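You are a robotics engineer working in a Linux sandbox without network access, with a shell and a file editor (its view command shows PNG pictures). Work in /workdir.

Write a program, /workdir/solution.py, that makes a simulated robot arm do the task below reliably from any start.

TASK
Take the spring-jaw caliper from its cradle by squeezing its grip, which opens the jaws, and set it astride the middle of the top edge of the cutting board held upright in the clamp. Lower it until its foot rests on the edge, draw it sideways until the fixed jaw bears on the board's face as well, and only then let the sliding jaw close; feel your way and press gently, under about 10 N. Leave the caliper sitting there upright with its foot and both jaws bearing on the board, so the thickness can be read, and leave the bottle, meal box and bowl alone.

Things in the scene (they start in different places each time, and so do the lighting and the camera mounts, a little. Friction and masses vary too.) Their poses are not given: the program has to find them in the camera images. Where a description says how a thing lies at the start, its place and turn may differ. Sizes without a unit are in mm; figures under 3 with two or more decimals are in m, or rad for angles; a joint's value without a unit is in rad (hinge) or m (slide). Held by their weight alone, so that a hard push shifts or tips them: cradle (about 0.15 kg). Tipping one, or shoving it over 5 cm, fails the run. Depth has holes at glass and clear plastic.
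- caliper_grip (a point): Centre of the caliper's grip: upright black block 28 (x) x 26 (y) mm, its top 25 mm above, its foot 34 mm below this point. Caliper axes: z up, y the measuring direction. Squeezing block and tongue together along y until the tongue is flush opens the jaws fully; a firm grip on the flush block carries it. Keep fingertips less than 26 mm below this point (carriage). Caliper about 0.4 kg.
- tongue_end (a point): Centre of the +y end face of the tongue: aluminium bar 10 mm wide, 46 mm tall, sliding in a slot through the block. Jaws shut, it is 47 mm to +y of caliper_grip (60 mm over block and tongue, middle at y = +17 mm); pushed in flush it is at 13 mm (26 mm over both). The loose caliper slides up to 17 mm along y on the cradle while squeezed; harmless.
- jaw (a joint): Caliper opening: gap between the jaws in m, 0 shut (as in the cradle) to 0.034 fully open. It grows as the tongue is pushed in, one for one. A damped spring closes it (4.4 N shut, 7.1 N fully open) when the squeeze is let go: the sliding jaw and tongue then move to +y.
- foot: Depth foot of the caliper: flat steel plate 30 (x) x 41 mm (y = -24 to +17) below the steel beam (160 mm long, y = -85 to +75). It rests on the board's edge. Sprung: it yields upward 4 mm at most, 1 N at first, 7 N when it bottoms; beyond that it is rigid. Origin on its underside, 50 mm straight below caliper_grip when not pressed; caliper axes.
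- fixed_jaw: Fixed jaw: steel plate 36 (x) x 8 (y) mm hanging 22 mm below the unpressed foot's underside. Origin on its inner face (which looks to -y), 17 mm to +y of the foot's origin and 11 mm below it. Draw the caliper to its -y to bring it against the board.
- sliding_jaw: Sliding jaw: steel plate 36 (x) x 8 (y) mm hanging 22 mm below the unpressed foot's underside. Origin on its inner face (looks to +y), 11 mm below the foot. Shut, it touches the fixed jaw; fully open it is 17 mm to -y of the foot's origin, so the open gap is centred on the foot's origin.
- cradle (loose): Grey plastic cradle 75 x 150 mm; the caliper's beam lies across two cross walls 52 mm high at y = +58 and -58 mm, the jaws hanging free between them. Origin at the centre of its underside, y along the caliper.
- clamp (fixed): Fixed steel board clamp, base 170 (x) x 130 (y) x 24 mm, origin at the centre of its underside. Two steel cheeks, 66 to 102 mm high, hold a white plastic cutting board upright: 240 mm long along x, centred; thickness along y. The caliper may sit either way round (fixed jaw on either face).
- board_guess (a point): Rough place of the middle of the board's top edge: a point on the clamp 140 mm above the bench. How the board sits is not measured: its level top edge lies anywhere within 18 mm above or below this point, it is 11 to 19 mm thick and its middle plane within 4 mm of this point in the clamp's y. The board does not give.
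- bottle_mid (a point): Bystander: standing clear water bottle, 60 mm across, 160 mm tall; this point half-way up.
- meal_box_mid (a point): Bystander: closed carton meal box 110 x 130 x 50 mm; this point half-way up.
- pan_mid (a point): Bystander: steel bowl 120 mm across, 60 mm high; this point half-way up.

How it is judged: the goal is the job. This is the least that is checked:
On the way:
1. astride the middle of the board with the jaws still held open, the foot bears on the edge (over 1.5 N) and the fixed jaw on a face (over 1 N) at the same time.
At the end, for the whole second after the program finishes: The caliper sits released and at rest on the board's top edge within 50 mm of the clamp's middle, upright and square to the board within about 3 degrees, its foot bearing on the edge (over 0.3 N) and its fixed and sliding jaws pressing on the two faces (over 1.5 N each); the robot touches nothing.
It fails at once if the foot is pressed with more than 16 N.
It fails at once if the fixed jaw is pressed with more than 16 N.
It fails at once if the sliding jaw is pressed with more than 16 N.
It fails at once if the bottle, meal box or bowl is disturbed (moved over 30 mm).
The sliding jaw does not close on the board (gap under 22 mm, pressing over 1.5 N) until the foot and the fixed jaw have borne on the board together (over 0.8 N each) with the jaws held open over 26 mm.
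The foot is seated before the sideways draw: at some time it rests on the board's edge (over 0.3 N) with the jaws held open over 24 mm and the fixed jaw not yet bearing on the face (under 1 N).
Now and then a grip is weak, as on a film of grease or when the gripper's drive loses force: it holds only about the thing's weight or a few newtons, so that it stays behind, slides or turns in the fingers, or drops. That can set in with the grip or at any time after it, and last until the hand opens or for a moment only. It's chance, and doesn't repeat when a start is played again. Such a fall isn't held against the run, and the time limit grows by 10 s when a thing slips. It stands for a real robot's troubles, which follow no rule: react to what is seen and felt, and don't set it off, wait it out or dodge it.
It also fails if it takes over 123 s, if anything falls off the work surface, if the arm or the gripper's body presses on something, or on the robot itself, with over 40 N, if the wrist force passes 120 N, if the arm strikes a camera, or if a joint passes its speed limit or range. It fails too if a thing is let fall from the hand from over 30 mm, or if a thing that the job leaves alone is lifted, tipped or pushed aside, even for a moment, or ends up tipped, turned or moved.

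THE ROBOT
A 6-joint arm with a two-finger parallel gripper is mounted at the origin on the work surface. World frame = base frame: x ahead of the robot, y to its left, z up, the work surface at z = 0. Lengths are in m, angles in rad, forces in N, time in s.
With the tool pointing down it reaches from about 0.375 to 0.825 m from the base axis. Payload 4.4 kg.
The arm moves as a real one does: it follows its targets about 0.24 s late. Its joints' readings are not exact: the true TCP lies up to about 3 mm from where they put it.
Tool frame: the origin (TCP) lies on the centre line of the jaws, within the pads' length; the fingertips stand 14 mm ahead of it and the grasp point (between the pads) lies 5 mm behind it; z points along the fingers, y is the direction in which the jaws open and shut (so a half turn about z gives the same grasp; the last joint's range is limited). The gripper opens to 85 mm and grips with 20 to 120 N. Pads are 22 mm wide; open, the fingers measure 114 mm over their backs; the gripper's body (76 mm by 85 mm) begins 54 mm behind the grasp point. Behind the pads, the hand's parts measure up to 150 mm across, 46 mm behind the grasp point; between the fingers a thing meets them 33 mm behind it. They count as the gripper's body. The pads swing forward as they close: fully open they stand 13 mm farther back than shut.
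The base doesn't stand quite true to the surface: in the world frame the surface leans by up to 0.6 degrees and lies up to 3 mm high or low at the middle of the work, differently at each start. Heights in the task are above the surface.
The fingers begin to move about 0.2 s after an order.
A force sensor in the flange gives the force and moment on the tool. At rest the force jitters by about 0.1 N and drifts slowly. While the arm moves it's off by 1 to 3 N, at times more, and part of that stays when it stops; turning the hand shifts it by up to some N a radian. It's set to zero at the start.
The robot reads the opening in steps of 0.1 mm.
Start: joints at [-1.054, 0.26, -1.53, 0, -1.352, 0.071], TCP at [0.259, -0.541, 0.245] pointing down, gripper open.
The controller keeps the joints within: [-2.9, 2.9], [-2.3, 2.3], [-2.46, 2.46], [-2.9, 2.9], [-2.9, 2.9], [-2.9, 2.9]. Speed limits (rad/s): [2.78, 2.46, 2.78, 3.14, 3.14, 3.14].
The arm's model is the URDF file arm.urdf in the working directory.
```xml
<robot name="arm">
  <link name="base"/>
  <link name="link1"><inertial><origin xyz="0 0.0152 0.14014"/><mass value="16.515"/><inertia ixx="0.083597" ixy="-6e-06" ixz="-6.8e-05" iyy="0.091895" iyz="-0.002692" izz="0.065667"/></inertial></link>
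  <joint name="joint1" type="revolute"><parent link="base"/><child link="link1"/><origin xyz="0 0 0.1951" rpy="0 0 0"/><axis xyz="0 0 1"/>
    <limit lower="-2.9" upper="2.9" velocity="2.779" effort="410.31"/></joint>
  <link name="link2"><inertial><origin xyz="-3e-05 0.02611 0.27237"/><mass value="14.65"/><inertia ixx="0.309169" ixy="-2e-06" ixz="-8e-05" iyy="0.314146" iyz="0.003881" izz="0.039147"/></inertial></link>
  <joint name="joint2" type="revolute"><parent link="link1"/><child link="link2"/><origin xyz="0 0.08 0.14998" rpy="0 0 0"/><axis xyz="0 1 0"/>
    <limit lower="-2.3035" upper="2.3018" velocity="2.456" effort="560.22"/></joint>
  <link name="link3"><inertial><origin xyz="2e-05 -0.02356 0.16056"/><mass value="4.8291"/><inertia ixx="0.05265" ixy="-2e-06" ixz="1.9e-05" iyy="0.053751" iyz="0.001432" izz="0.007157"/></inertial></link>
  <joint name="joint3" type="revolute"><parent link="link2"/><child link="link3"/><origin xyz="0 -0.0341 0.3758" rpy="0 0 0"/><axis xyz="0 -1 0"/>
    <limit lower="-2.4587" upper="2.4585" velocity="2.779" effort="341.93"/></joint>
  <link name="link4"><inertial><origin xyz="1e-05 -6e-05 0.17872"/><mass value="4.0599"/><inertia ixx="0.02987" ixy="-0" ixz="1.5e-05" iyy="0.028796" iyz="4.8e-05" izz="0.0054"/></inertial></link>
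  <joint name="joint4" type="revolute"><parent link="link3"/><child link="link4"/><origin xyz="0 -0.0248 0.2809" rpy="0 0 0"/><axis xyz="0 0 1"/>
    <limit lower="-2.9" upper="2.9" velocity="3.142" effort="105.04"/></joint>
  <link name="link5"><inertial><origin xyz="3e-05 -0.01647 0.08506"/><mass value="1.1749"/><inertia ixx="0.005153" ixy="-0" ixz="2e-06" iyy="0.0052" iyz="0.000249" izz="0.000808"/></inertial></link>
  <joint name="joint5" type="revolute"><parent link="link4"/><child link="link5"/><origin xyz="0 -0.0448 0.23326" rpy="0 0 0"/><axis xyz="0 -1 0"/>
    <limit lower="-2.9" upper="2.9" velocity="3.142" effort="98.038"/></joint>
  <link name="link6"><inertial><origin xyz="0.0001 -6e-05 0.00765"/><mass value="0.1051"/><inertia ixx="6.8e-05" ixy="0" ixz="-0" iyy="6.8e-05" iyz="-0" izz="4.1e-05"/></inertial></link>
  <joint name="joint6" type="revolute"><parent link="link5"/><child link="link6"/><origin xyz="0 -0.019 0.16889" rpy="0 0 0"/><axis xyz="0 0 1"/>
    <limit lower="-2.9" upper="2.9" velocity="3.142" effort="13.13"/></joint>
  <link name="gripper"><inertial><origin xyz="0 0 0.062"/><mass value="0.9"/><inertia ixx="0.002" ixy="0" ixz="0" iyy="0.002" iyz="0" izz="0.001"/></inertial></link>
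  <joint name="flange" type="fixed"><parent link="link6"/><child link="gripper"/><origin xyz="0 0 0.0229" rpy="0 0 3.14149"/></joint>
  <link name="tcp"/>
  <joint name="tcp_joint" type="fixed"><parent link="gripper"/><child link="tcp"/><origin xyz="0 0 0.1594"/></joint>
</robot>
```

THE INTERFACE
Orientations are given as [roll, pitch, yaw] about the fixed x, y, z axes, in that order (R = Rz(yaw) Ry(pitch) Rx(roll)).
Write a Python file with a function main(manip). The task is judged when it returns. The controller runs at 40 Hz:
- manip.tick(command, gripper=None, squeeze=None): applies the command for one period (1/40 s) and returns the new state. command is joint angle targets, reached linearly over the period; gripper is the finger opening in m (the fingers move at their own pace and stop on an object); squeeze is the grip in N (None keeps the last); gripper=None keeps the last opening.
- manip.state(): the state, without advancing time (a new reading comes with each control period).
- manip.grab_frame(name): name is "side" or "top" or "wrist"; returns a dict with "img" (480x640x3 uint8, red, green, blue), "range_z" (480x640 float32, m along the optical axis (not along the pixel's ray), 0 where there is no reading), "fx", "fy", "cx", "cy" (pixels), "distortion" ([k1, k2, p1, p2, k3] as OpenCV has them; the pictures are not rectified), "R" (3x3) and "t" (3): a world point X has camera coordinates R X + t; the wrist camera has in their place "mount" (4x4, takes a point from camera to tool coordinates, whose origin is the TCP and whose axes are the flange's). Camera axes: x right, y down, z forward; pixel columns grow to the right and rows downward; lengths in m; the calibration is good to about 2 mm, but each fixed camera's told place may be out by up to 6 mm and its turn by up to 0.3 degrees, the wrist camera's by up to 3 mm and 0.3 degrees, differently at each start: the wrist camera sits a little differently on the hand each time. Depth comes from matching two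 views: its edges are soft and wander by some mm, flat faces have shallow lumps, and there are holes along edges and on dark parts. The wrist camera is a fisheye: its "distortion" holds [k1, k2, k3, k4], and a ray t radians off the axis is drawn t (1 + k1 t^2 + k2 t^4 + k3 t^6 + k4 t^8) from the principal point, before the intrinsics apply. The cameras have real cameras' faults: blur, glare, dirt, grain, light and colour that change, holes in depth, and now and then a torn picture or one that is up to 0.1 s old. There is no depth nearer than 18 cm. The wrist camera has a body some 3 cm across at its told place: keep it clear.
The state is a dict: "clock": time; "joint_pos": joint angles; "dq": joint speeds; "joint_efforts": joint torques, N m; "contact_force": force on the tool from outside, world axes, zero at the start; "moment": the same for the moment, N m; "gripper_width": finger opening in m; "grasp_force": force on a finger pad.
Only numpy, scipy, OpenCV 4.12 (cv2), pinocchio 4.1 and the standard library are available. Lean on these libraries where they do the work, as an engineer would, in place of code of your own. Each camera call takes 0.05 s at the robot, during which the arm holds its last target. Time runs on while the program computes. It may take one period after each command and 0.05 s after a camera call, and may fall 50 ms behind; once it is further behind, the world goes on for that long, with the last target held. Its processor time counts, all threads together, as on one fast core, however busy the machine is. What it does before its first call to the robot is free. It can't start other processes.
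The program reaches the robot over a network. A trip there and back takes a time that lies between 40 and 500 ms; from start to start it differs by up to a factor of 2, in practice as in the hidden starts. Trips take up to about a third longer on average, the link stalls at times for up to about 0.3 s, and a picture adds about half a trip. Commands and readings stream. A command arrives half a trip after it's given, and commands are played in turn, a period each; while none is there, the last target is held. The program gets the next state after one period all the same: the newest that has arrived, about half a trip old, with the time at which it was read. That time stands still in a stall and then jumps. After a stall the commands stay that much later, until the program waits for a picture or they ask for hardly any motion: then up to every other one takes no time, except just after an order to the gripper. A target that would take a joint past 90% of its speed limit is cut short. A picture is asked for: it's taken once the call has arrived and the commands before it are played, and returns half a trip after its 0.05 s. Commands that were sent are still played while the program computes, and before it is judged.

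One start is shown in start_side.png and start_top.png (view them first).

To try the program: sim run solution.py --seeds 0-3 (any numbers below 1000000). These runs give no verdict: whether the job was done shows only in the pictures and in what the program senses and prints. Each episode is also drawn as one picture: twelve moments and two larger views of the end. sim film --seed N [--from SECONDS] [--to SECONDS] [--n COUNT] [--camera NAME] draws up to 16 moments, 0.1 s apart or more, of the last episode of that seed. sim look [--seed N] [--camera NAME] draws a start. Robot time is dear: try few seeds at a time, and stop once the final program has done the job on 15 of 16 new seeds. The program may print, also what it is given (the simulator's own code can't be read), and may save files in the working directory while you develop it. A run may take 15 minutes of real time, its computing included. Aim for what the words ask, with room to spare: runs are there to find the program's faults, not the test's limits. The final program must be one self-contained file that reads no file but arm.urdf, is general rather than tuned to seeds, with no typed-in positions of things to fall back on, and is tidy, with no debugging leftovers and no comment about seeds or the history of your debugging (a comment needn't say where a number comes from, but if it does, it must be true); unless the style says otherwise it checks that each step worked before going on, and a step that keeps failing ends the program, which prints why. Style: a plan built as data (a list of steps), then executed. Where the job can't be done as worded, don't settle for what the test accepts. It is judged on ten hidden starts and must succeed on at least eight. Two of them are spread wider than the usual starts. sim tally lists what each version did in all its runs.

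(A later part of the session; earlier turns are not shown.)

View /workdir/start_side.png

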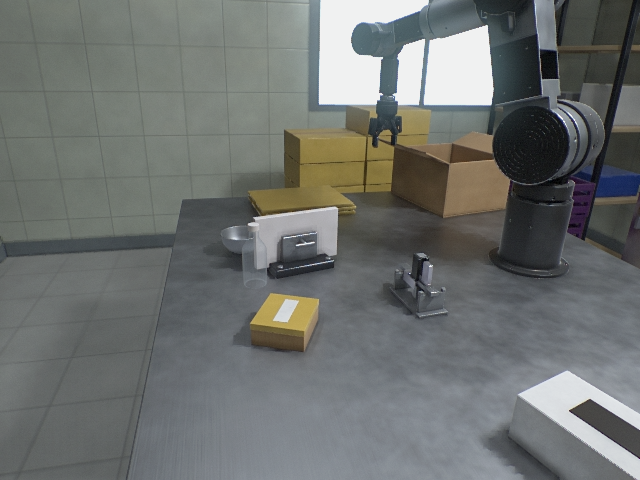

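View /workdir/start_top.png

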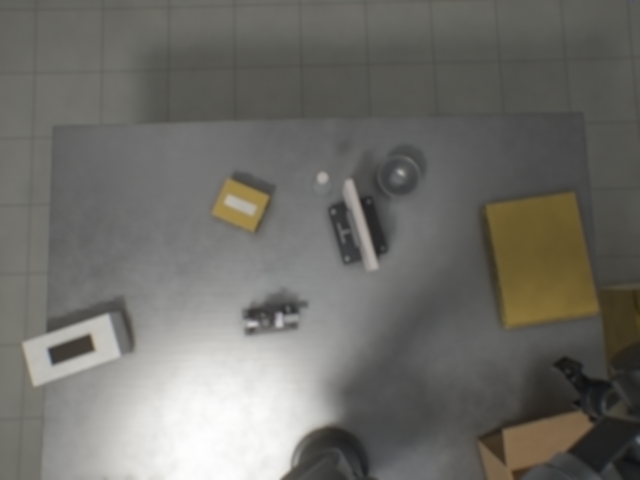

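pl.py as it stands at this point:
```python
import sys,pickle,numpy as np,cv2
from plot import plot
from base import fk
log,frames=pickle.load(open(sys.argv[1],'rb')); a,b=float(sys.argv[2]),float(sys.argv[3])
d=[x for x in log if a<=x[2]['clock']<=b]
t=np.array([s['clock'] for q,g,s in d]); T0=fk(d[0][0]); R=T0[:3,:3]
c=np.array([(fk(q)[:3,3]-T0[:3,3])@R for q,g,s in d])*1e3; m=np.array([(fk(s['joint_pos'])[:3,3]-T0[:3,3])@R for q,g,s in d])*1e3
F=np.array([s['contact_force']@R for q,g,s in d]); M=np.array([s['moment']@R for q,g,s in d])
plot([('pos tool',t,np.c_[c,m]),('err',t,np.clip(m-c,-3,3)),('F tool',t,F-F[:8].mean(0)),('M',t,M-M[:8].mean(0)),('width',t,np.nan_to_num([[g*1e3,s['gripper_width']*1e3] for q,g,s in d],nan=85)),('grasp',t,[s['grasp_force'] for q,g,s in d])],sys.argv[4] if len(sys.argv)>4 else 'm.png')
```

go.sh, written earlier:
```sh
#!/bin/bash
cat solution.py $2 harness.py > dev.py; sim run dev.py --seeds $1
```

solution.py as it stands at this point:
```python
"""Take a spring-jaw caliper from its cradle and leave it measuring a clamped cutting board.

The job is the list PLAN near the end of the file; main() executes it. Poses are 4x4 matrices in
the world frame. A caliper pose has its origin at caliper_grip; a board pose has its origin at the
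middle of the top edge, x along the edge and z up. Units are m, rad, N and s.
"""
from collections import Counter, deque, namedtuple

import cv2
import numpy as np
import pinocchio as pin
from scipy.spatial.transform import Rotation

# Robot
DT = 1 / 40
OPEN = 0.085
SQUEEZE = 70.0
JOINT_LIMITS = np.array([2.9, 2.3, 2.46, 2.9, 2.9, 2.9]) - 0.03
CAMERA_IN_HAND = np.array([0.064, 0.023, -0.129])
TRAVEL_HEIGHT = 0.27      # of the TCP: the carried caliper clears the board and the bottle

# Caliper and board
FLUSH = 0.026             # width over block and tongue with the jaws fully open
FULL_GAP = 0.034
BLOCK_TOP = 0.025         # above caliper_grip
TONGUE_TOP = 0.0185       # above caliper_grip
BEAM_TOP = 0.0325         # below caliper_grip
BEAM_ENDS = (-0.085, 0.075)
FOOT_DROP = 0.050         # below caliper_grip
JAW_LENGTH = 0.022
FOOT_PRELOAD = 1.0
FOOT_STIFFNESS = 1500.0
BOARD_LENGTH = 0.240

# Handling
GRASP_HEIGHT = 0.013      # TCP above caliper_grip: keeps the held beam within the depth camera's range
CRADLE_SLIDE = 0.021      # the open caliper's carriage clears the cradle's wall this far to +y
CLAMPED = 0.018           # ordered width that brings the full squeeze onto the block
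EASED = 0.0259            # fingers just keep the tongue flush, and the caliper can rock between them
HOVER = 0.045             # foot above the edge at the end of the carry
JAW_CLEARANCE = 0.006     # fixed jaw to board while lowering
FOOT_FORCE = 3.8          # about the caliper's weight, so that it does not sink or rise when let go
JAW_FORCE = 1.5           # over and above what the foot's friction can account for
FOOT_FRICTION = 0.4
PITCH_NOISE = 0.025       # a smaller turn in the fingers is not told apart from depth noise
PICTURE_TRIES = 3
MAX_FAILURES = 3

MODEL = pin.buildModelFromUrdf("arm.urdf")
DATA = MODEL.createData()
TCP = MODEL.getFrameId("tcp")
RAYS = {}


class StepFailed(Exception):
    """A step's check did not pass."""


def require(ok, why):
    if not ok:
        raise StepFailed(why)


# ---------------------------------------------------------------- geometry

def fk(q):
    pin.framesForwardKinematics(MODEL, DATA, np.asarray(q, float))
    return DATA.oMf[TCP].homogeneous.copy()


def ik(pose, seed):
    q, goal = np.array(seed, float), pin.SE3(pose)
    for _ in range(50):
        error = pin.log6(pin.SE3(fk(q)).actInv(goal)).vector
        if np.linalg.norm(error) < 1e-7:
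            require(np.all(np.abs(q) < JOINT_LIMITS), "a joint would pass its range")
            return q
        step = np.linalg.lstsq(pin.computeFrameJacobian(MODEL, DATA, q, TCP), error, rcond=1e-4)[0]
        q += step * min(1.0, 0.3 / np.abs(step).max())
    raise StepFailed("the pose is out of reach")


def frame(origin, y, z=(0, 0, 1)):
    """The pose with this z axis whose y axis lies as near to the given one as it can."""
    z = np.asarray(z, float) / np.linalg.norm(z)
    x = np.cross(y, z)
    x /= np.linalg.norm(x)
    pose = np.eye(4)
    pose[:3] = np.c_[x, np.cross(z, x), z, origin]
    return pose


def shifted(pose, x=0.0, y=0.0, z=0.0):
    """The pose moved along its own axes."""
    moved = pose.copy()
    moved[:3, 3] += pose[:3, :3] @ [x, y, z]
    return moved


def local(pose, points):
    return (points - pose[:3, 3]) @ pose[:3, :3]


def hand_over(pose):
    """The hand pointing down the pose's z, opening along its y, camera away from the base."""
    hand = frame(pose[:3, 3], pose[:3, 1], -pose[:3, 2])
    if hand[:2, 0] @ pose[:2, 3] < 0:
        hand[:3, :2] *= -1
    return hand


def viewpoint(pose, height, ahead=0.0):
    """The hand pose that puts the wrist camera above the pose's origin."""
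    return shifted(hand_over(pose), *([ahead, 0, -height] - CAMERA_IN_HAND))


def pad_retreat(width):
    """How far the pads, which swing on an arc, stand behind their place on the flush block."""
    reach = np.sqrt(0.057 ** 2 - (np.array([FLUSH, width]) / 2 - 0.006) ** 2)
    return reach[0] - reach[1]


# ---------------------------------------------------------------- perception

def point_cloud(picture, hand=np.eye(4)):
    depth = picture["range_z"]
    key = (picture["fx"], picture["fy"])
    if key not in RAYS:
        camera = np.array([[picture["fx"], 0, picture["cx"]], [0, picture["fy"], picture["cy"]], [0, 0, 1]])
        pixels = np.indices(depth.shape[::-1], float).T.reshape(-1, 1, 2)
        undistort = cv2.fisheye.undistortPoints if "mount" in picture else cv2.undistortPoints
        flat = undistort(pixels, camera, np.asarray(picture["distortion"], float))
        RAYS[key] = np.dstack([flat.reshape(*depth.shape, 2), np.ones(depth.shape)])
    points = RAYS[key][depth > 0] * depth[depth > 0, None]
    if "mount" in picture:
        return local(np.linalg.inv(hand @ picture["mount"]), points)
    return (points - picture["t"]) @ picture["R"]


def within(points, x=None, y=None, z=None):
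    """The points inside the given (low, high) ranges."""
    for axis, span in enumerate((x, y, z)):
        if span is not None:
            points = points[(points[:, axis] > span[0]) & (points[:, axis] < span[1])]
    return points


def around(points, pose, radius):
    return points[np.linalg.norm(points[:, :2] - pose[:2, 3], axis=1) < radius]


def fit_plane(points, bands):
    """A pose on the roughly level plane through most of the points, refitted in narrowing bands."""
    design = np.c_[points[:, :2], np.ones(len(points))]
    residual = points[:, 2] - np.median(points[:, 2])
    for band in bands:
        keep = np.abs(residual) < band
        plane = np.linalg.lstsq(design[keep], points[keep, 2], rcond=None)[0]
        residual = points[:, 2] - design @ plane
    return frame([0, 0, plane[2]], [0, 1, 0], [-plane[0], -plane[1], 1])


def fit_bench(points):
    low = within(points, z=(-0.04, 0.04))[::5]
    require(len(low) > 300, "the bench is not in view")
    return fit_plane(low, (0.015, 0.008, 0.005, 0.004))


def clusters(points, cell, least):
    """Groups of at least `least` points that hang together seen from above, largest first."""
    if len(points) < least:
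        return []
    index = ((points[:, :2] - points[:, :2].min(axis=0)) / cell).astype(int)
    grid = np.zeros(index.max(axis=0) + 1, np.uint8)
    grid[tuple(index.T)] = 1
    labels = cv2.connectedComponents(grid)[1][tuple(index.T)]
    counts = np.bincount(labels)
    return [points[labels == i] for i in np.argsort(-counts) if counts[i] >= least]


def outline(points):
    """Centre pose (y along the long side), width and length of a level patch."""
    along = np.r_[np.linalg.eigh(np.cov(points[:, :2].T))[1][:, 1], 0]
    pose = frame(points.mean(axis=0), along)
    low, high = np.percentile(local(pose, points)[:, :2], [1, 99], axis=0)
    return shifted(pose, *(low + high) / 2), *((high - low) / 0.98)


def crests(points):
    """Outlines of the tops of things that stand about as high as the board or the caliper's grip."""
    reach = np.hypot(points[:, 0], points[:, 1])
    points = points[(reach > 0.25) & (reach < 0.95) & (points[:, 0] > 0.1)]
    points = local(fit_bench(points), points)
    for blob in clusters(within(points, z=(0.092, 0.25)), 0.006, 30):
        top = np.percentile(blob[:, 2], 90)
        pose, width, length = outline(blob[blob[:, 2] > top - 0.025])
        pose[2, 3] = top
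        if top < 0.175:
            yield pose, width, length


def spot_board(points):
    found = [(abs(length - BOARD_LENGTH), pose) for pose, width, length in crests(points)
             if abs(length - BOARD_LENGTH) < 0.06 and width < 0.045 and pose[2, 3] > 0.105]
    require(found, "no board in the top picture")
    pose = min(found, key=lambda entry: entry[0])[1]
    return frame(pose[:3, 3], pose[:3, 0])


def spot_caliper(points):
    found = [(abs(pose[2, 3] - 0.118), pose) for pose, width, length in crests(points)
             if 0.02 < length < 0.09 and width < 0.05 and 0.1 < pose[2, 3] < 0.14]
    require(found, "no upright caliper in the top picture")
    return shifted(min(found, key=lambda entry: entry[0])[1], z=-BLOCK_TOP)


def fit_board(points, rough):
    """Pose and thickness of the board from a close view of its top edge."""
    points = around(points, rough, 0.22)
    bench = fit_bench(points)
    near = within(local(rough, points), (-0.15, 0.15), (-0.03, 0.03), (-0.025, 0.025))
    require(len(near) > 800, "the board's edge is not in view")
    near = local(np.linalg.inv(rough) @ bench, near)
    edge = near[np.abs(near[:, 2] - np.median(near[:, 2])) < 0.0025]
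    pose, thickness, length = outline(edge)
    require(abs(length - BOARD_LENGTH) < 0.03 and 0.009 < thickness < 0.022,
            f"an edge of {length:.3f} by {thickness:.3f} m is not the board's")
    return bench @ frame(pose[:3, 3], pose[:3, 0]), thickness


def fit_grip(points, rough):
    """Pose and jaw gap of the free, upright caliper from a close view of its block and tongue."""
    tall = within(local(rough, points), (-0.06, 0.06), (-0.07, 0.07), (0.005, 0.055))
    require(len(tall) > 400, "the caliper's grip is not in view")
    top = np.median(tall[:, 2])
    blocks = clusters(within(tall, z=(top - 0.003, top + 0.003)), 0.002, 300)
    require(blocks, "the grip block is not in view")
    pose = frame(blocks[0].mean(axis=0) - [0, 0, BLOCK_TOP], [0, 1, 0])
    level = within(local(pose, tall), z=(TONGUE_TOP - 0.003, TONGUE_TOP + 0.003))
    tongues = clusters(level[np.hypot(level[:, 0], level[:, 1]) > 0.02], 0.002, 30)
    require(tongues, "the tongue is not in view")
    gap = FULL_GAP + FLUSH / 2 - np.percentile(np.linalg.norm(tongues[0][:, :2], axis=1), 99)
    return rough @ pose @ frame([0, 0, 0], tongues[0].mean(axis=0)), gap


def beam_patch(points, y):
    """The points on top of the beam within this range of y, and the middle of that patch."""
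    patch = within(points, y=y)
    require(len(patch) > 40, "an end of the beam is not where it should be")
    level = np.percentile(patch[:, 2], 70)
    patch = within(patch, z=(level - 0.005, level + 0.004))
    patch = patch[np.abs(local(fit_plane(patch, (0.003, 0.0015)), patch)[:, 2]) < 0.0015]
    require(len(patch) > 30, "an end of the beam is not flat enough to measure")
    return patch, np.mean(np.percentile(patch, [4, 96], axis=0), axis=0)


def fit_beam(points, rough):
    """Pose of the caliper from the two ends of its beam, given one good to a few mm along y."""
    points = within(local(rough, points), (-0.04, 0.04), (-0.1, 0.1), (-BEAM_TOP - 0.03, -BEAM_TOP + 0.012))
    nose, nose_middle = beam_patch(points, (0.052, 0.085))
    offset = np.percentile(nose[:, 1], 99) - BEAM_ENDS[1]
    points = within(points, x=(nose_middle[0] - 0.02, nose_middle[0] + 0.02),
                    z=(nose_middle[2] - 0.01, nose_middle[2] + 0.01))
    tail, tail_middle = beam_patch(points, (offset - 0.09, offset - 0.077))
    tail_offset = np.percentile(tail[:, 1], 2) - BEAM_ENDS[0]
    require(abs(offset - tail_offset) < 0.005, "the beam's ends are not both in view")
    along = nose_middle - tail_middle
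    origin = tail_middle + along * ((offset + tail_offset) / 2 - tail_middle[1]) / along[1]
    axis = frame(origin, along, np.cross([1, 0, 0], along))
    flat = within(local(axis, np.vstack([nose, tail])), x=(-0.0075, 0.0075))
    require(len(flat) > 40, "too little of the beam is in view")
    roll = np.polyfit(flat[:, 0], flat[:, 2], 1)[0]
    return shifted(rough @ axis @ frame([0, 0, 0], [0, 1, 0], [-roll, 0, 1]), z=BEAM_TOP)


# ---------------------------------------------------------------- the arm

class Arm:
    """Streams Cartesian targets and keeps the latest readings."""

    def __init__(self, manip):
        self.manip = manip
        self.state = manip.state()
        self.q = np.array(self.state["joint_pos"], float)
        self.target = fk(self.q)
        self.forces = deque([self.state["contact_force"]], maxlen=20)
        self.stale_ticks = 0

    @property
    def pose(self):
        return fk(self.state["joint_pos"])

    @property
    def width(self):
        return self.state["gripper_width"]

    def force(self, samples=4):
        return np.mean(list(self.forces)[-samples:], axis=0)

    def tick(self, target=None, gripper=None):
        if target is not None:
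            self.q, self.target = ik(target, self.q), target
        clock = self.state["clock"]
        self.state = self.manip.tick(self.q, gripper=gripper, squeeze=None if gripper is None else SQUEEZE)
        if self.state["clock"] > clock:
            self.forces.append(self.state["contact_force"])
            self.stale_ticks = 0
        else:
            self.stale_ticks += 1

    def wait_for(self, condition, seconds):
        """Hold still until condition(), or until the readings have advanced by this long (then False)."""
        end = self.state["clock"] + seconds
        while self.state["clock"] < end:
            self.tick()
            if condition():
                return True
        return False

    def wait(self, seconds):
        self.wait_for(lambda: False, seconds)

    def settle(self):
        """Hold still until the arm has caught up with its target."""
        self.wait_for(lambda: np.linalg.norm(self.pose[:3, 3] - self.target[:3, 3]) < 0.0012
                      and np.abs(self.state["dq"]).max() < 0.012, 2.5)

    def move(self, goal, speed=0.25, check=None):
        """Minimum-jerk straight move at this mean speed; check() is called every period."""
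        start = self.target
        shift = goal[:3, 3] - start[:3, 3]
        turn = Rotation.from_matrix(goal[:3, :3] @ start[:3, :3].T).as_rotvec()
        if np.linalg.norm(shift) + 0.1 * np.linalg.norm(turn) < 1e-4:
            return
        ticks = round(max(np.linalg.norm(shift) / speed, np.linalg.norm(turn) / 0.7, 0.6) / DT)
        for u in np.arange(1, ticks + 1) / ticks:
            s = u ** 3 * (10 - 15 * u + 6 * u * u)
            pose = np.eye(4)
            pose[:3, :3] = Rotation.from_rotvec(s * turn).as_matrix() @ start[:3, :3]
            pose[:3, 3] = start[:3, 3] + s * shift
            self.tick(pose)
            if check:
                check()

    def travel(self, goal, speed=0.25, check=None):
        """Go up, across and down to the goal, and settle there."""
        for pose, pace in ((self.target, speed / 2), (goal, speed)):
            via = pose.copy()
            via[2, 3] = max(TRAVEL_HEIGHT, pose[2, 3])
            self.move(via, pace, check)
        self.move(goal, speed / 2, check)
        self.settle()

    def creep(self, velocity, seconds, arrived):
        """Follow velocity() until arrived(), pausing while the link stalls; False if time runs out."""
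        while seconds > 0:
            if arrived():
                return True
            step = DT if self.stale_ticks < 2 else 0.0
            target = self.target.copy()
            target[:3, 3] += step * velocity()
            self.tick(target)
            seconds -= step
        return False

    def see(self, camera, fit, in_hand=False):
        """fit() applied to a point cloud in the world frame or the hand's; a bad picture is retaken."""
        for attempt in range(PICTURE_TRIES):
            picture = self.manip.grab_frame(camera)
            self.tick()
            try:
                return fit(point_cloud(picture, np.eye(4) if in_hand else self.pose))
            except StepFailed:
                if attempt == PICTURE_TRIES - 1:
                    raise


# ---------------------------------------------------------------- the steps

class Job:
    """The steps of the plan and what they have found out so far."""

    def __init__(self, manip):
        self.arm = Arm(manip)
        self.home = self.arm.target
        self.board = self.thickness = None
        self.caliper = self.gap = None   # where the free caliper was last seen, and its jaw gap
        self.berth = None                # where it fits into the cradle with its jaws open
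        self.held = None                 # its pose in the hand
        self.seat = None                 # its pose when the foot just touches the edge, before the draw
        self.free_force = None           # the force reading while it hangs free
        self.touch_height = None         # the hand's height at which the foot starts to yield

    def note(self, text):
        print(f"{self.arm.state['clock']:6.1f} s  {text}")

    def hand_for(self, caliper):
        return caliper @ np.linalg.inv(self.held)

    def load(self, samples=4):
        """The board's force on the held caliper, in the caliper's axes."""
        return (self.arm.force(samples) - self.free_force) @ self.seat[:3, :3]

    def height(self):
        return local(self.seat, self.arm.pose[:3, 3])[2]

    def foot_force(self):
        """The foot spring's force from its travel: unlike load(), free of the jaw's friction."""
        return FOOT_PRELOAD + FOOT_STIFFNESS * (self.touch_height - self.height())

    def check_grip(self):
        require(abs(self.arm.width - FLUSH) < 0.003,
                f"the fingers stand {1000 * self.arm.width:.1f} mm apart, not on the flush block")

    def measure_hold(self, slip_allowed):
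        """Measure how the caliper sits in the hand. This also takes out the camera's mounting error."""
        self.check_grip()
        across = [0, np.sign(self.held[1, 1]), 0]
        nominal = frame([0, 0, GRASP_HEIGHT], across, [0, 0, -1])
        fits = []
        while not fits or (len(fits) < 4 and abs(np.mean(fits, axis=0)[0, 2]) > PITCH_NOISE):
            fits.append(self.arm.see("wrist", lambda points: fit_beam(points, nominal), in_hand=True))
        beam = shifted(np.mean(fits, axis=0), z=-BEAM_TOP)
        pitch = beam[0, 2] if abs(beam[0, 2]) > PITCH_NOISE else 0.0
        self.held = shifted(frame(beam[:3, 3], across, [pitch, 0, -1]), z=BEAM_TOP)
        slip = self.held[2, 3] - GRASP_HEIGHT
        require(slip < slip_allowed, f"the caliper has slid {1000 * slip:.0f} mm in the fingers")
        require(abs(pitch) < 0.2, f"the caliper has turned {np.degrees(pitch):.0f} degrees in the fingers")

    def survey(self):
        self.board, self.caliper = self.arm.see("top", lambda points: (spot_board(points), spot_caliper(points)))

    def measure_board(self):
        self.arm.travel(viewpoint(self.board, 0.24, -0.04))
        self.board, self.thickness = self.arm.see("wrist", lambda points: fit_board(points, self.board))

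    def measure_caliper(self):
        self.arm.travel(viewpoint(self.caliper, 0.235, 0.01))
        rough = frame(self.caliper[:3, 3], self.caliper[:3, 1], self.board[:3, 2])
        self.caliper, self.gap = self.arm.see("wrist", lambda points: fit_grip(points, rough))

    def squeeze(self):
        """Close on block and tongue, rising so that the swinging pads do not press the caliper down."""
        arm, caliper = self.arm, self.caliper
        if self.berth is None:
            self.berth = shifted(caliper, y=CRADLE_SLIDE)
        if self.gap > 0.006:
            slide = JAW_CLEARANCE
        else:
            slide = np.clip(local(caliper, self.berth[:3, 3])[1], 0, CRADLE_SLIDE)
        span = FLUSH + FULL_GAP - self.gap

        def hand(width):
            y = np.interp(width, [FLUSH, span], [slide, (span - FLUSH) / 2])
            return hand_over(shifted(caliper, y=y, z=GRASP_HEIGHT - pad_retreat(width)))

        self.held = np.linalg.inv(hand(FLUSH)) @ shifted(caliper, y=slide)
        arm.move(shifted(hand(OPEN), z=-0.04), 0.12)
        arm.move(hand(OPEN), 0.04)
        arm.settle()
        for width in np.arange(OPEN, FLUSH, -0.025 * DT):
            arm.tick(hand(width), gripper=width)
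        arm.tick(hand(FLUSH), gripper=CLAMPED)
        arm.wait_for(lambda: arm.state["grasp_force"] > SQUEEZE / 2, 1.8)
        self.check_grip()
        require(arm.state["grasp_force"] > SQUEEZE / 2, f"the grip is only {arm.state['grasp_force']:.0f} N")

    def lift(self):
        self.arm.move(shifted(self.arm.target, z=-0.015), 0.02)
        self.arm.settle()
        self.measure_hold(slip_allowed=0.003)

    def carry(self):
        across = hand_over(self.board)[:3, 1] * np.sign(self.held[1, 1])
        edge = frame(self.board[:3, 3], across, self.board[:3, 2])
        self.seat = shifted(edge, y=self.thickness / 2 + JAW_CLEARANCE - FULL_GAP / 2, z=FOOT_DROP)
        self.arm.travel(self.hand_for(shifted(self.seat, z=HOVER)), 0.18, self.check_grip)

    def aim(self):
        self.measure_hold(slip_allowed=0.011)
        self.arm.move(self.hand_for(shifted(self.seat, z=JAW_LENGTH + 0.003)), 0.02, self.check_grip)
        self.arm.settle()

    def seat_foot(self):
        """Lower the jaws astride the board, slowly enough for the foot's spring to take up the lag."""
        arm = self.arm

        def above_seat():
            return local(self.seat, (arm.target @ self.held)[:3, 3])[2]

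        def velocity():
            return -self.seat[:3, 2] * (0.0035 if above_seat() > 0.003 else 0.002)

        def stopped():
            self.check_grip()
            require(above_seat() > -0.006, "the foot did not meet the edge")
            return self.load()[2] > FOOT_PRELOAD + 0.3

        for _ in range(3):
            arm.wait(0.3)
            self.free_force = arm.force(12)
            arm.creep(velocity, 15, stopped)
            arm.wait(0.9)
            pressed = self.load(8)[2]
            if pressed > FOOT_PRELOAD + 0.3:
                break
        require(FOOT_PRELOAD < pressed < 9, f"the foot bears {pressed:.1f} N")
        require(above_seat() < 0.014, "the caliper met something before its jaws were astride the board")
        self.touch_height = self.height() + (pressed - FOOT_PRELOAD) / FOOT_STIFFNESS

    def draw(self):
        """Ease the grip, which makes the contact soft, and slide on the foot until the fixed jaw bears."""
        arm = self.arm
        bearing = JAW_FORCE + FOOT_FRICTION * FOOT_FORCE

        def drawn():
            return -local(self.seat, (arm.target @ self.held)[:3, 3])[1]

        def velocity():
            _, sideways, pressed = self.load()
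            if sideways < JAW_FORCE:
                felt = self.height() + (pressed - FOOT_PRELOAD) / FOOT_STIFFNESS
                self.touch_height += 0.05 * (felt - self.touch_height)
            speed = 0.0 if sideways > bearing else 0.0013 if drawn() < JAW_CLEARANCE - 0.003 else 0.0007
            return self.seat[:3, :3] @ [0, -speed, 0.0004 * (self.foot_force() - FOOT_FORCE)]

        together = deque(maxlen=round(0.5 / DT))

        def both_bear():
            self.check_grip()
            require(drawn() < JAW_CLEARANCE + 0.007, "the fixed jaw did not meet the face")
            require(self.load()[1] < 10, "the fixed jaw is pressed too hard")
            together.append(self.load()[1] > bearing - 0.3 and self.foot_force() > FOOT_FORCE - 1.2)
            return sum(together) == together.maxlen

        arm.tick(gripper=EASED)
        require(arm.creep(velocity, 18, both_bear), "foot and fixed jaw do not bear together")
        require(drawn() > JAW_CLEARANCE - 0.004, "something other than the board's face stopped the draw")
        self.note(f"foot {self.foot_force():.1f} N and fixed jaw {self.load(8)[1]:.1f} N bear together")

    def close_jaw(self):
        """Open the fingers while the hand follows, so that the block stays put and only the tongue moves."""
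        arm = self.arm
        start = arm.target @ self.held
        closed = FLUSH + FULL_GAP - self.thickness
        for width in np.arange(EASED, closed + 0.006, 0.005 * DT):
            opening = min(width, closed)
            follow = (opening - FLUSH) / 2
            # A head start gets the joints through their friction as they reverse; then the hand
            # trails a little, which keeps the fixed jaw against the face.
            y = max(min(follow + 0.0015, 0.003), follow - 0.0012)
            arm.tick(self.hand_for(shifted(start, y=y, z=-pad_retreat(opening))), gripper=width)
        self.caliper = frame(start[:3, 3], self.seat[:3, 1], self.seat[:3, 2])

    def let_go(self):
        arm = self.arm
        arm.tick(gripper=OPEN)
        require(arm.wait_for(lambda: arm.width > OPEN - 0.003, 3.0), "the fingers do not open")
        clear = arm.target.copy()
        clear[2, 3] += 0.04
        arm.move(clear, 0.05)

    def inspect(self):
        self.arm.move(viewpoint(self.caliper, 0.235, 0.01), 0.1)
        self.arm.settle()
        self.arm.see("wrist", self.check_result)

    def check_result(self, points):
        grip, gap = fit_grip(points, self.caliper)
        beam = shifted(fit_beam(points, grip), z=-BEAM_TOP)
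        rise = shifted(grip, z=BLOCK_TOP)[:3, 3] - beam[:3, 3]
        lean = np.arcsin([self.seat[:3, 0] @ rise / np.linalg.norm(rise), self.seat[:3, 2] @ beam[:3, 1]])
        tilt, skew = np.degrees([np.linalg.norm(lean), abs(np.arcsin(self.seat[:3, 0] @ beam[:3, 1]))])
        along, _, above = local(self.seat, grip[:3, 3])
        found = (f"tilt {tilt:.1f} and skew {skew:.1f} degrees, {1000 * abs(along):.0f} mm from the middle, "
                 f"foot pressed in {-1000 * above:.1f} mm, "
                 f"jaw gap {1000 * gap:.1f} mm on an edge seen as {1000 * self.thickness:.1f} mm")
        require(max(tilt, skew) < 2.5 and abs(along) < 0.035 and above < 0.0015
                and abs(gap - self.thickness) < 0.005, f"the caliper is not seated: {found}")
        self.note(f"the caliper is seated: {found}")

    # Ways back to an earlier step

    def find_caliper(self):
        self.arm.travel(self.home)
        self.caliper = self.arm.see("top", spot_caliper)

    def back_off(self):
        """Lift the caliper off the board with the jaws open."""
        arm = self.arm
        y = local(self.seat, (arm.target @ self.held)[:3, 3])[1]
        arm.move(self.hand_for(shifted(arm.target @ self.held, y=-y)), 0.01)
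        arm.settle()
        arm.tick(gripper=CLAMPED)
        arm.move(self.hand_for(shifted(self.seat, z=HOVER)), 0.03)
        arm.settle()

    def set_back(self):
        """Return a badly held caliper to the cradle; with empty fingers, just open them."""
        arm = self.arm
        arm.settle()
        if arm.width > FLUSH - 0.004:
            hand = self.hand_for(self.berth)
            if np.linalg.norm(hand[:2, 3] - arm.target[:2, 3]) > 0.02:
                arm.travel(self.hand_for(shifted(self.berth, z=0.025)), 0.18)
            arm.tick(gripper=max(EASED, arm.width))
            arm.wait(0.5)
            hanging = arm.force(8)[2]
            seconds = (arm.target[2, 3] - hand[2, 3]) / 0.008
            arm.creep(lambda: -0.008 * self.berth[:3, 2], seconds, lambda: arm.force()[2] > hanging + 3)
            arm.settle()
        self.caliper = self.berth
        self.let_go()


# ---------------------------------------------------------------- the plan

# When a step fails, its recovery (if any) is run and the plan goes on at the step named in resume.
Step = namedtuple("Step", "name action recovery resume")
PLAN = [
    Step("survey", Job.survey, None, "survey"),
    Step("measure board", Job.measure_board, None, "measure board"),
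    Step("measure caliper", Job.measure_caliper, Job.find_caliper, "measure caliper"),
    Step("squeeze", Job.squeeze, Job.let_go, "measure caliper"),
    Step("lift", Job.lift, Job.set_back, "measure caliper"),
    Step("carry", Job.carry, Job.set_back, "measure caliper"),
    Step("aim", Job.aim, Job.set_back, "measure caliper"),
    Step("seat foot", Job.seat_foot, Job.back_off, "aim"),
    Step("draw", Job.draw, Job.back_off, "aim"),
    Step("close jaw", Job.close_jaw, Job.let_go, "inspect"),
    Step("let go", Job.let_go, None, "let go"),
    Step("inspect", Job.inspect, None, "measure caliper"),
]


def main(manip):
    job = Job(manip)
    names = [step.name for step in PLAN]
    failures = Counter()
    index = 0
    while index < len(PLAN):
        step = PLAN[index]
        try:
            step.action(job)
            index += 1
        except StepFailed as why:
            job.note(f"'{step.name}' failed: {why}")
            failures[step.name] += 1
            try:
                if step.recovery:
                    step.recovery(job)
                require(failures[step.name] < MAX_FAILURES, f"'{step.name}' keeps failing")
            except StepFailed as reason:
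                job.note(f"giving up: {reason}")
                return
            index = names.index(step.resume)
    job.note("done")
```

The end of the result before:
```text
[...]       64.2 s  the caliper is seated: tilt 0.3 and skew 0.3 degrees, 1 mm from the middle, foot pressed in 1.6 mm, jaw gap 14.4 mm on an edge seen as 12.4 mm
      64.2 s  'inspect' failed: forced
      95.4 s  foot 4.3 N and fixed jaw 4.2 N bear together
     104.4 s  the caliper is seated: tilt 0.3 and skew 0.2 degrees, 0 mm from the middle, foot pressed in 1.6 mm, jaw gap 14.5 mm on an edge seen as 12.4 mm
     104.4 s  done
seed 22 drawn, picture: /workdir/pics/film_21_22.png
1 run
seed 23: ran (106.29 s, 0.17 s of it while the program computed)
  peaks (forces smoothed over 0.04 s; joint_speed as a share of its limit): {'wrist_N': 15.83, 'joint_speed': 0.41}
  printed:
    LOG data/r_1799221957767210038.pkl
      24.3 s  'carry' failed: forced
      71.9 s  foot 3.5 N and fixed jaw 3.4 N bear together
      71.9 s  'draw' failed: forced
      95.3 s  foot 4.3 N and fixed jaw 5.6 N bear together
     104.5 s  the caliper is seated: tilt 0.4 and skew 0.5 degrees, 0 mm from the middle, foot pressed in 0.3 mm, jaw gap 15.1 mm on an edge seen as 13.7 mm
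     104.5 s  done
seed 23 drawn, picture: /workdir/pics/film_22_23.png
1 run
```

```bash
cd /workdir; python pl.py data/r_1799221957767210038.pkl 27 50 m0.png; python pl.py data/r_1799221809213782706.pkl 25 49 m1.png; python - <<'E'
import pickle,glob
for p in sorted(glob.glob('data/r_*.pkl')):
    l,f=pickle.load(open(p,'rb')); print(p,[round(x[2]['joint_pos'][5],2) for x in f[1:3]])
E
```

View /workdir/m0.png

View /workdir/m1.png

```text
data/r_1799221074151308160.pkl [np.float64(1.07), np.float64(-0.43)]
data/r_1799221074177116168.pkl [np.float64(-0.81), np.float64(1.08)]
data/r_1799221270268102896.pkl [np.float64(-0.81), np.float64(1.08)]
data/r_1799221270268150896.pkl [np.float64(1.1), np.float64(0.16)]
data/r_1799221595768617789.pkl [np.float64(-0.01), np.float64(0.58)]
data/r_1799221595768710609.pkl [np.float64(1.36), np.float64(-0.16)]
data/r_1799221595783050970.pkl [np.float64(0.97), np.float64(-0.53)]
data/r_1799221595786847946.pkl [np.float64(0.19), np.float64(1.17)]
data/r_1799221634616399856.pkl [np.float64(-0.5), np.float64(0.52)]
data/r_1799221635670042226.pkl [np.float64(1.16), np.float64(0.74)]
data/r_1799221636604926500.pkl [np.float64(0.05), np.float64(0.02)]
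data/r_1799221638512584092.pkl [np.float64(0.74), np.float64(-0.48)]
data/r_1799221809212180144.pkl [np.float64(-0.35), np.float64(-0.05)]
data/r_1799221809213782706.pkl [np.float64(1.15), np.float64(0.33)]
data/r_1799221860438733727.pkl [np.float64(-0.32), np.float64(1.26)]
data/r_1799221957767210038.pkl [np.float64(0.92), np.float64(0.27)]
```

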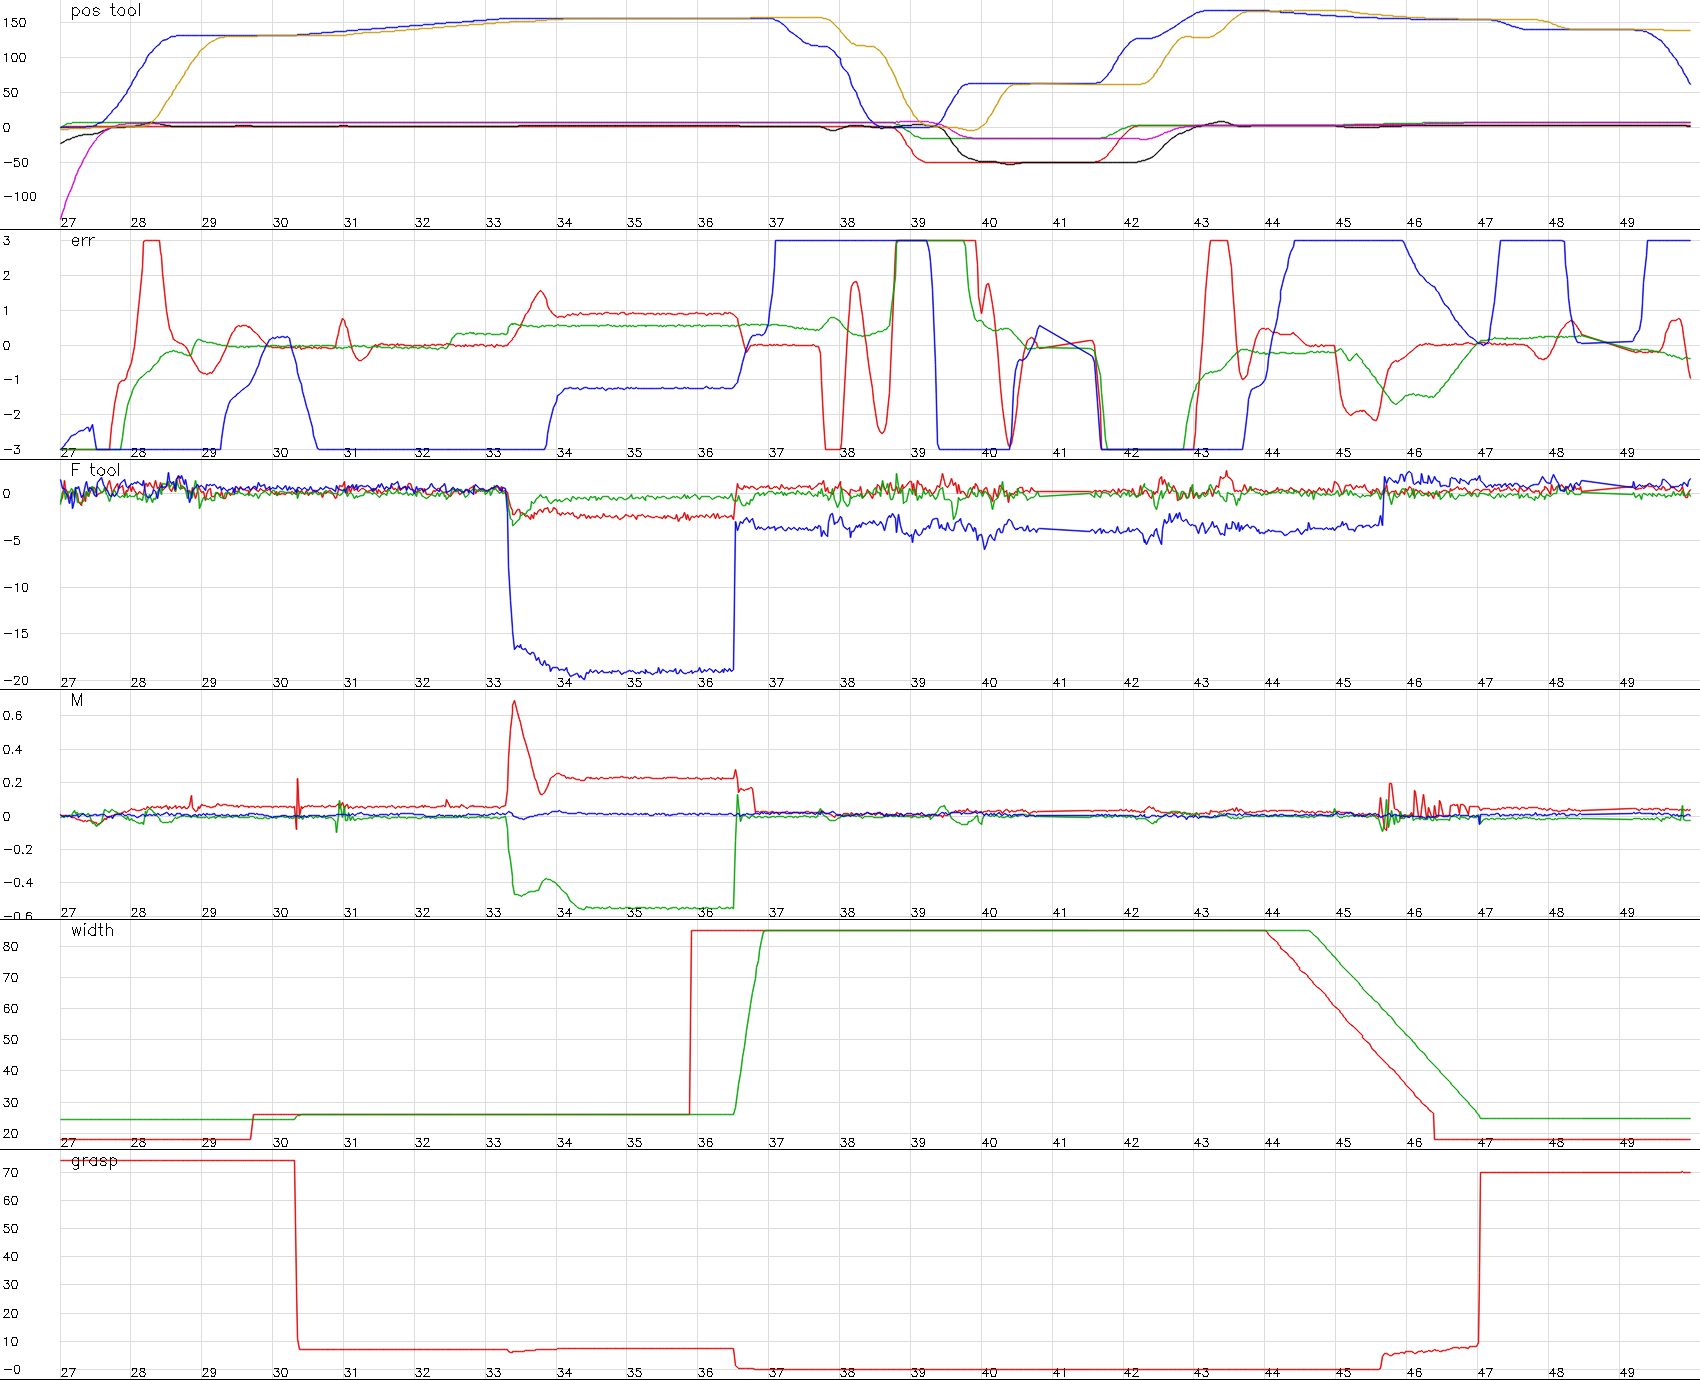

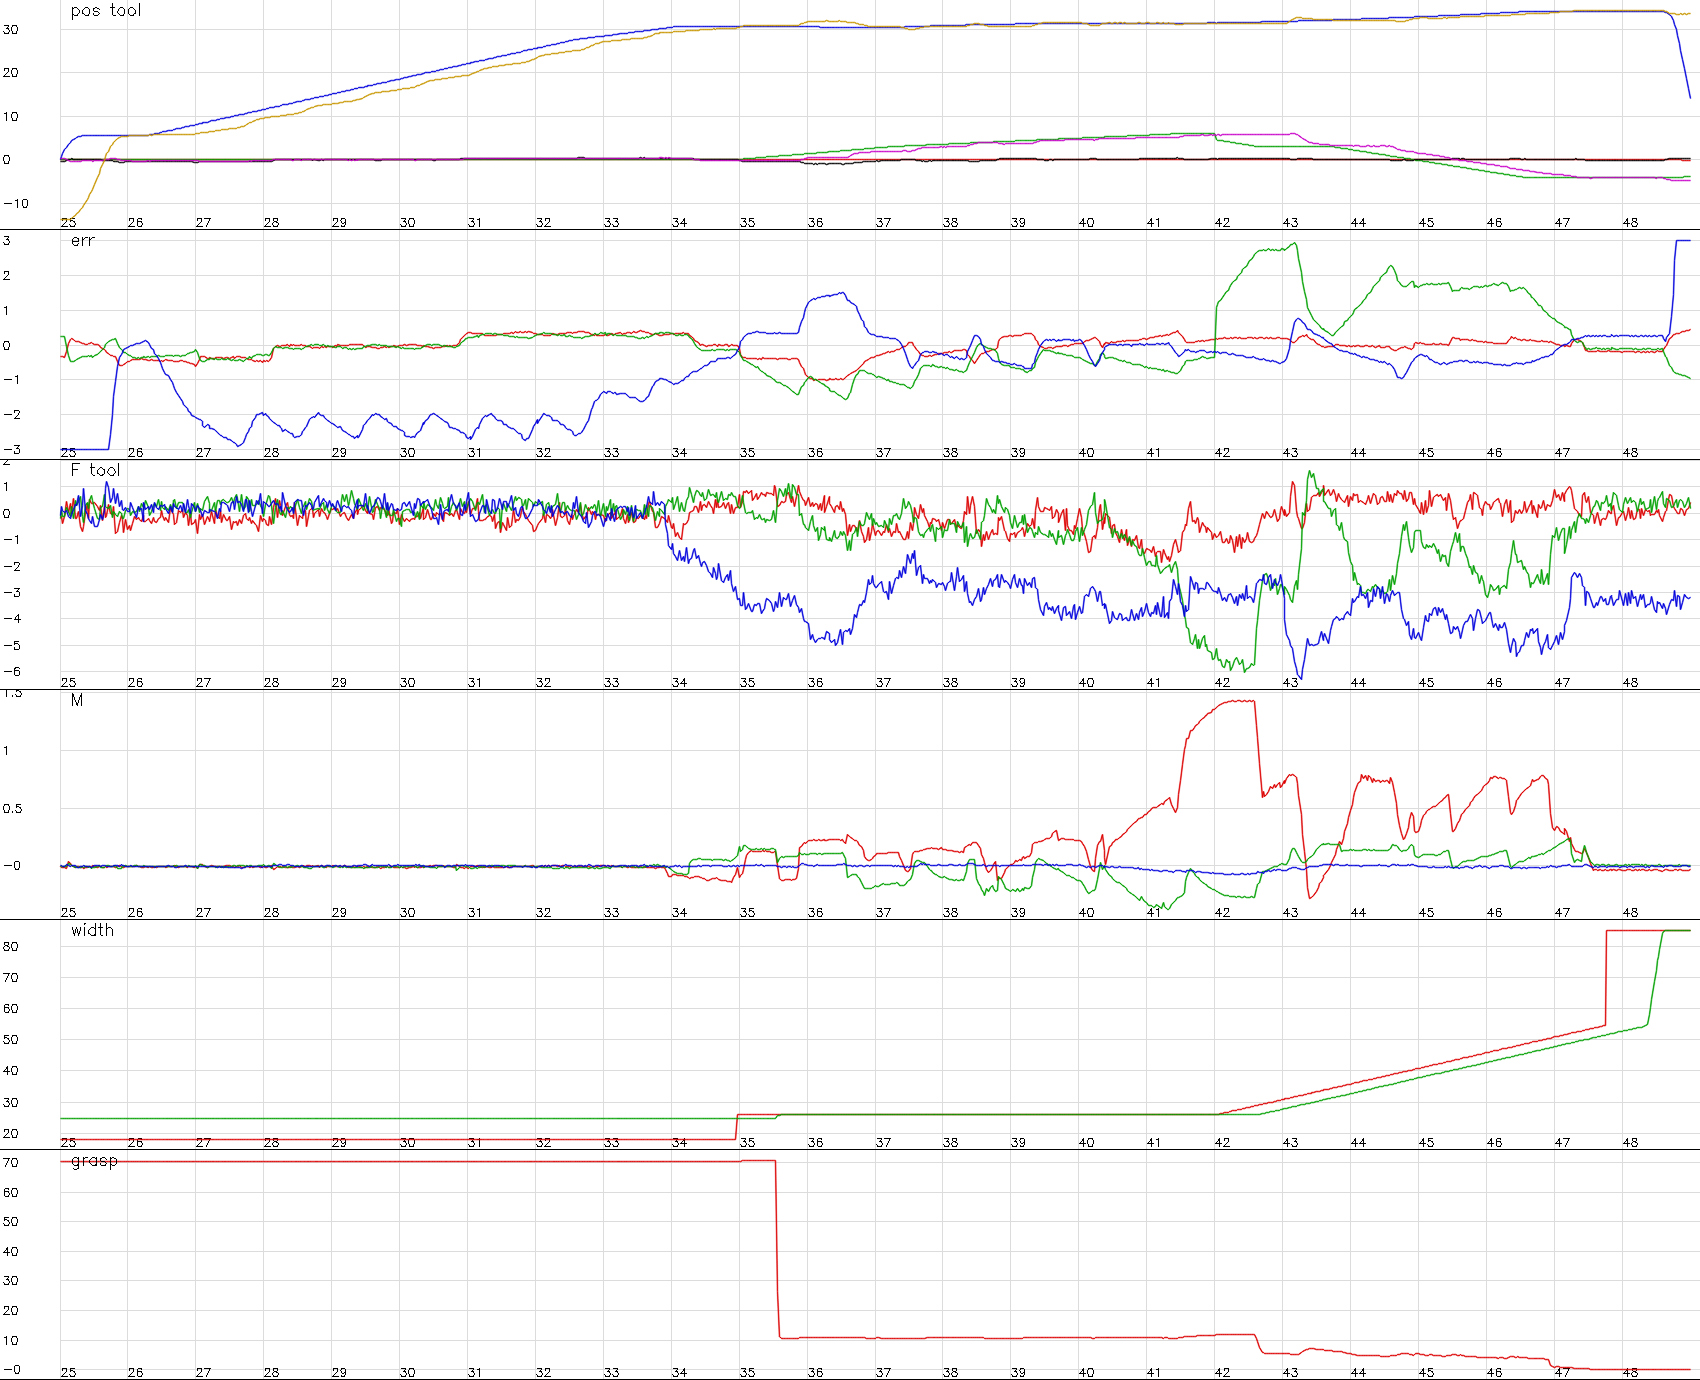

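```bash
cd /workdir; python - <<'E'
s=open('solution.py').read()
s=s.replace("CRADLE_SLIDE = 0.021 ","CRADLE_SLIDE = 0.023 ")
s=s.replace('''lambda: arm.force()[2] > hanging + 3)
            arm.settle()
''','''lambda: arm.force()[2] > hanging + 3)
''')
open('solution.py','w').write(s)
E
cat > f3.py <<'E'

_ho=hand_over
def hand_over(pose):
    h=_ho(pose); h[:3,:2]*=-1; return h
def _pre(job):
    Job.survey(job); T=job.arm.target.copy(); T[2,3]=.28; T[:3,:3]=Rotation.from_rotvec([0,0,1.6]).as_matrix()@T[:3,:3]; job.arm.move(T)
PLAN[0]=PLAN[0]._replace(action=_pre)
E
./go.sh 15 f3.py; ./go.sh 30-41 | grep -v drawn
```

```text
seed 15: ran (16.47 s, 0.05 s of it while the program computed)
  peaks (forces smoothed over 0.04 s; joint_speed as a share of its limit): {'wrist_N': 1.35, 'joint_speed': 0.41}
  printed:
    LOG data/r_1799222074463808649.pkl
      13.1 s  'squeeze' failed: a joint would pass its range
      14.6 s  'measure caliper' failed: a joint would pass its range
      14.8 s  giving up: a joint would pass its range
seed 15 drawn, picture: /workdir/pics/film_23_15.png
1 run
seed 30: ran (53.35 s, 0.07 s of it while the program computed)
  peaks (forces smoothed over 0.04 s; joint_speed as a share of its limit): {'wrist_N': 5.02, 'joint_speed': 0.38}
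  printed:
    LOG data/r_1799222091577299280.pkl
      42.3 s  foot 5.4 N and fixed jaw 3.9 N bear together
      51.7 s  the caliper is seated: tilt 0.4 and skew 0.5 degrees, 1 mm from the middle, foot pressed in 0.9 mm, jaw gap 14.6 mm on an edge seen as 12.6 mm
      51.7 s  done
seed 31: ran (51.71 s, 0.07 s of it while the program computed)
  peaks (forces smoothed over 0.04 s; joint_speed as a share of its limit): {'wrist_N': 6.04, 'joint_speed': 0.32}
  printed:
    LOG data/r_1799222091597821401.pkl
      40.9 s  foot 4.6 N and fixed jaw 5.0 N bear together
      50.1 s  the caliper is seated: tilt 0.4 and skew 0.0 degrees, 0 mm from the middle, foot pressed in 2.0 mm, jaw gap 14.0 mm on an edge seen as 11.7 mm
      50.1 s  done
seed 32: ran (50.35 s, 0.07 s of it while the program computed)
  peaks (forces smoothed over 0.04 s; joint_speed as a share of its limit): {'wrist_N': 4.69, 'joint_speed': 0.38}
  printed:
    LOG data/r_1799222091651323760.pkl
      40.4 s  foot 3.8 N and fixed jaw 3.5 N bear together
      48.8 s  the caliper is seated: tilt 0.6 and skew 0.1 degrees, 1 mm from the middle, foot pressed in 0.6 mm, jaw gap 19.4 mm on an edge seen as 16.9 mm
      48.8 s  done
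seed 33: ran (53.51 s, 0.07 s of it while the program computed)
  peaks (forces smoothed over 0.04 s; joint_speed as a share of its limit): {'wrist_N': 5.33, 'joint_speed': 0.33}
  printed:
    LOG data/r_1799222091640016954.pkl
      42.4 s  foot 4.6 N and fixed jaw 4.1 N bear together
      51.8 s  the caliper is seated: tilt 0.6 and skew 0.8 degrees, 0 mm from the middle, foot pressed in 1.4 mm, jaw gap 14.4 mm on an edge seen as 12.3 mm
      51.8 s  done
seed 34: ran (54.98 s, 0.06 s of it while the program computed)
  peaks (forces smoothed over 0.04 s; joint_speed as a share of its limit): {'wrist_N': 6.11, 'joint_speed': 0.58}
  printed:
    LOG data/r_1799222135547833231.pkl
      43.5 s  foot 4.4 N and fixed jaw 5.1 N bear together
      53.3 s  the caliper is seated: tilt 0.3 and skew 0.2 degrees, 1 mm from the middle, foot pressed in -0.4 mm, jaw gap 13.3 mm on an edge seen as 11.2 mm
      53.3 s  done
seed 35: ran (54.48 s, 0.07 s of it while the program computed)
  peaks (forces smoothed over 0.04 s; joint_speed as a share of its limit): {'wrist_N': 5.23, 'joint_speed': 0.46}
  printed:
    LOG data/r_1799222135532489228.pkl
      44.0 s  foot 3.7 N and fixed jaw 4.4 N bear together
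      52.9 s  the caliper is seated: tilt 0.4 and skew 0.1 degrees, 0 mm from the middle, foot pressed in 1.0 mm, jaw gap 14.9 mm on an edge seen as 12.5 mm
      52.9 s  done
seed 36: ran (51.56 s, 0.07 s of it while the program computed)
  peaks (forces smoothed over 0.04 s; joint_speed as a share of its limit): {'wrist_N': 5.96, 'joint_speed': 0.62}
  printed:
    LOG data/r_1799222138167885725.pkl
      41.6 s  foot 2.7 N and fixed jaw 3.9 N bear together
      49.9 s  the caliper is seated: tilt 0.2 and skew 0.0 degrees, 1 mm from the middle, foot pressed in 1.1 mm, jaw gap 18.7 mm on an edge seen as 17.1 mm
      49.9 s  done
seed 37: ran (52.75 s, 0.05 s of it while the program computed)
  peaks (forces smoothed over 0.04 s; joint_speed as a share of its limit): {'wrist_N': 5.72, 'joint_speed': 0.5}
  printed:
    LOG data/r_1799222138456478746.pkl
      41.5 s  foot 3.9 N and fixed jaw 4.0 N bear together
      51.1 s  the caliper is seated: tilt 0.6 and skew 0.4 degrees, 1 mm from the middle, foot pressed in 2.0 mm, jaw gap 12.6 mm on an edge seen as 11.0 mm
      51.1 s  done
seed 38: ran (54.1 s)
  peaks (forces smoothed over 0.04 s; joint_speed as a share of its limit): {'wrist_N': 4.82, 'joint_speed': 0.4}
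  printed:
    LOG data/r_1799222182568749238.pkl
      43.3 s  foot 4.8 N and fixed jaw 3.7 N bear together
      52.4 s  the caliper is seated: tilt 0.7 and skew 0.1 degrees, 1 mm from the middle, foot pressed in 1.2 mm, jaw gap 16.7 mm on an edge seen as 15.0 mm
      52.4 s  done
seed 39: ran (50.83 s)
  peaks (forces smoothed over 0.04 s; joint_speed as a share of its limit): {'wrist_N': 5.13, 'joint_speed': 0.41}
  printed:
    LOG data/r_1799222183722080126.pkl
      40.1 s  foot 3.7 N and fixed jaw 4.4 N bear together
      49.3 s  the caliper is seated: tilt 0.3 and skew 0.0 degrees, 1 mm from the middle, foot pressed in 1.3 mm, jaw gap 13.0 mm on an edge seen as 11.6 mm
      49.3 s  done
seed 40: ran (52.58 s, 0.06 s of it while the program computed)
  peaks (forces smoothed over 0.04 s; joint_speed as a share of its limit): {'wrist_N': 5.37, 'joint_speed': 0.37}
  printed:
    LOG data/r_1799222186052889370.pkl
      41.1 s  foot 5.6 N and fixed jaw 4.8 N bear together
      50.9 s  the caliper is seated: tilt 0.2 and skew 0.2 degrees, 2 mm from the middle, foot pressed in 1.6 mm, jaw gap 12.4 mm on an edge seen as 10.6 mm
      50.9 s  done
seed 41: ran (55.63 s, 0.07 s of it while the program computed)
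  peaks (forces smoothed over 0.04 s; joint_speed as a share of its limit): {'wrist_N': 5.38, 'joint_speed': 0.42}
  printed:
    LOG data/r_1799222192276577324.pkl
      44.5 s  foot 3.7 N and fixed jaw 4.4 N bear together
      53.9 s  the caliper is seated: tilt 0.7 and skew 0.0 degrees, 2 mm from the middle, foot pressed in 1.5 mm, jaw gap 15.2 mm on an edge seen as 13.1 mm
      53.9 s  done
12 run
```

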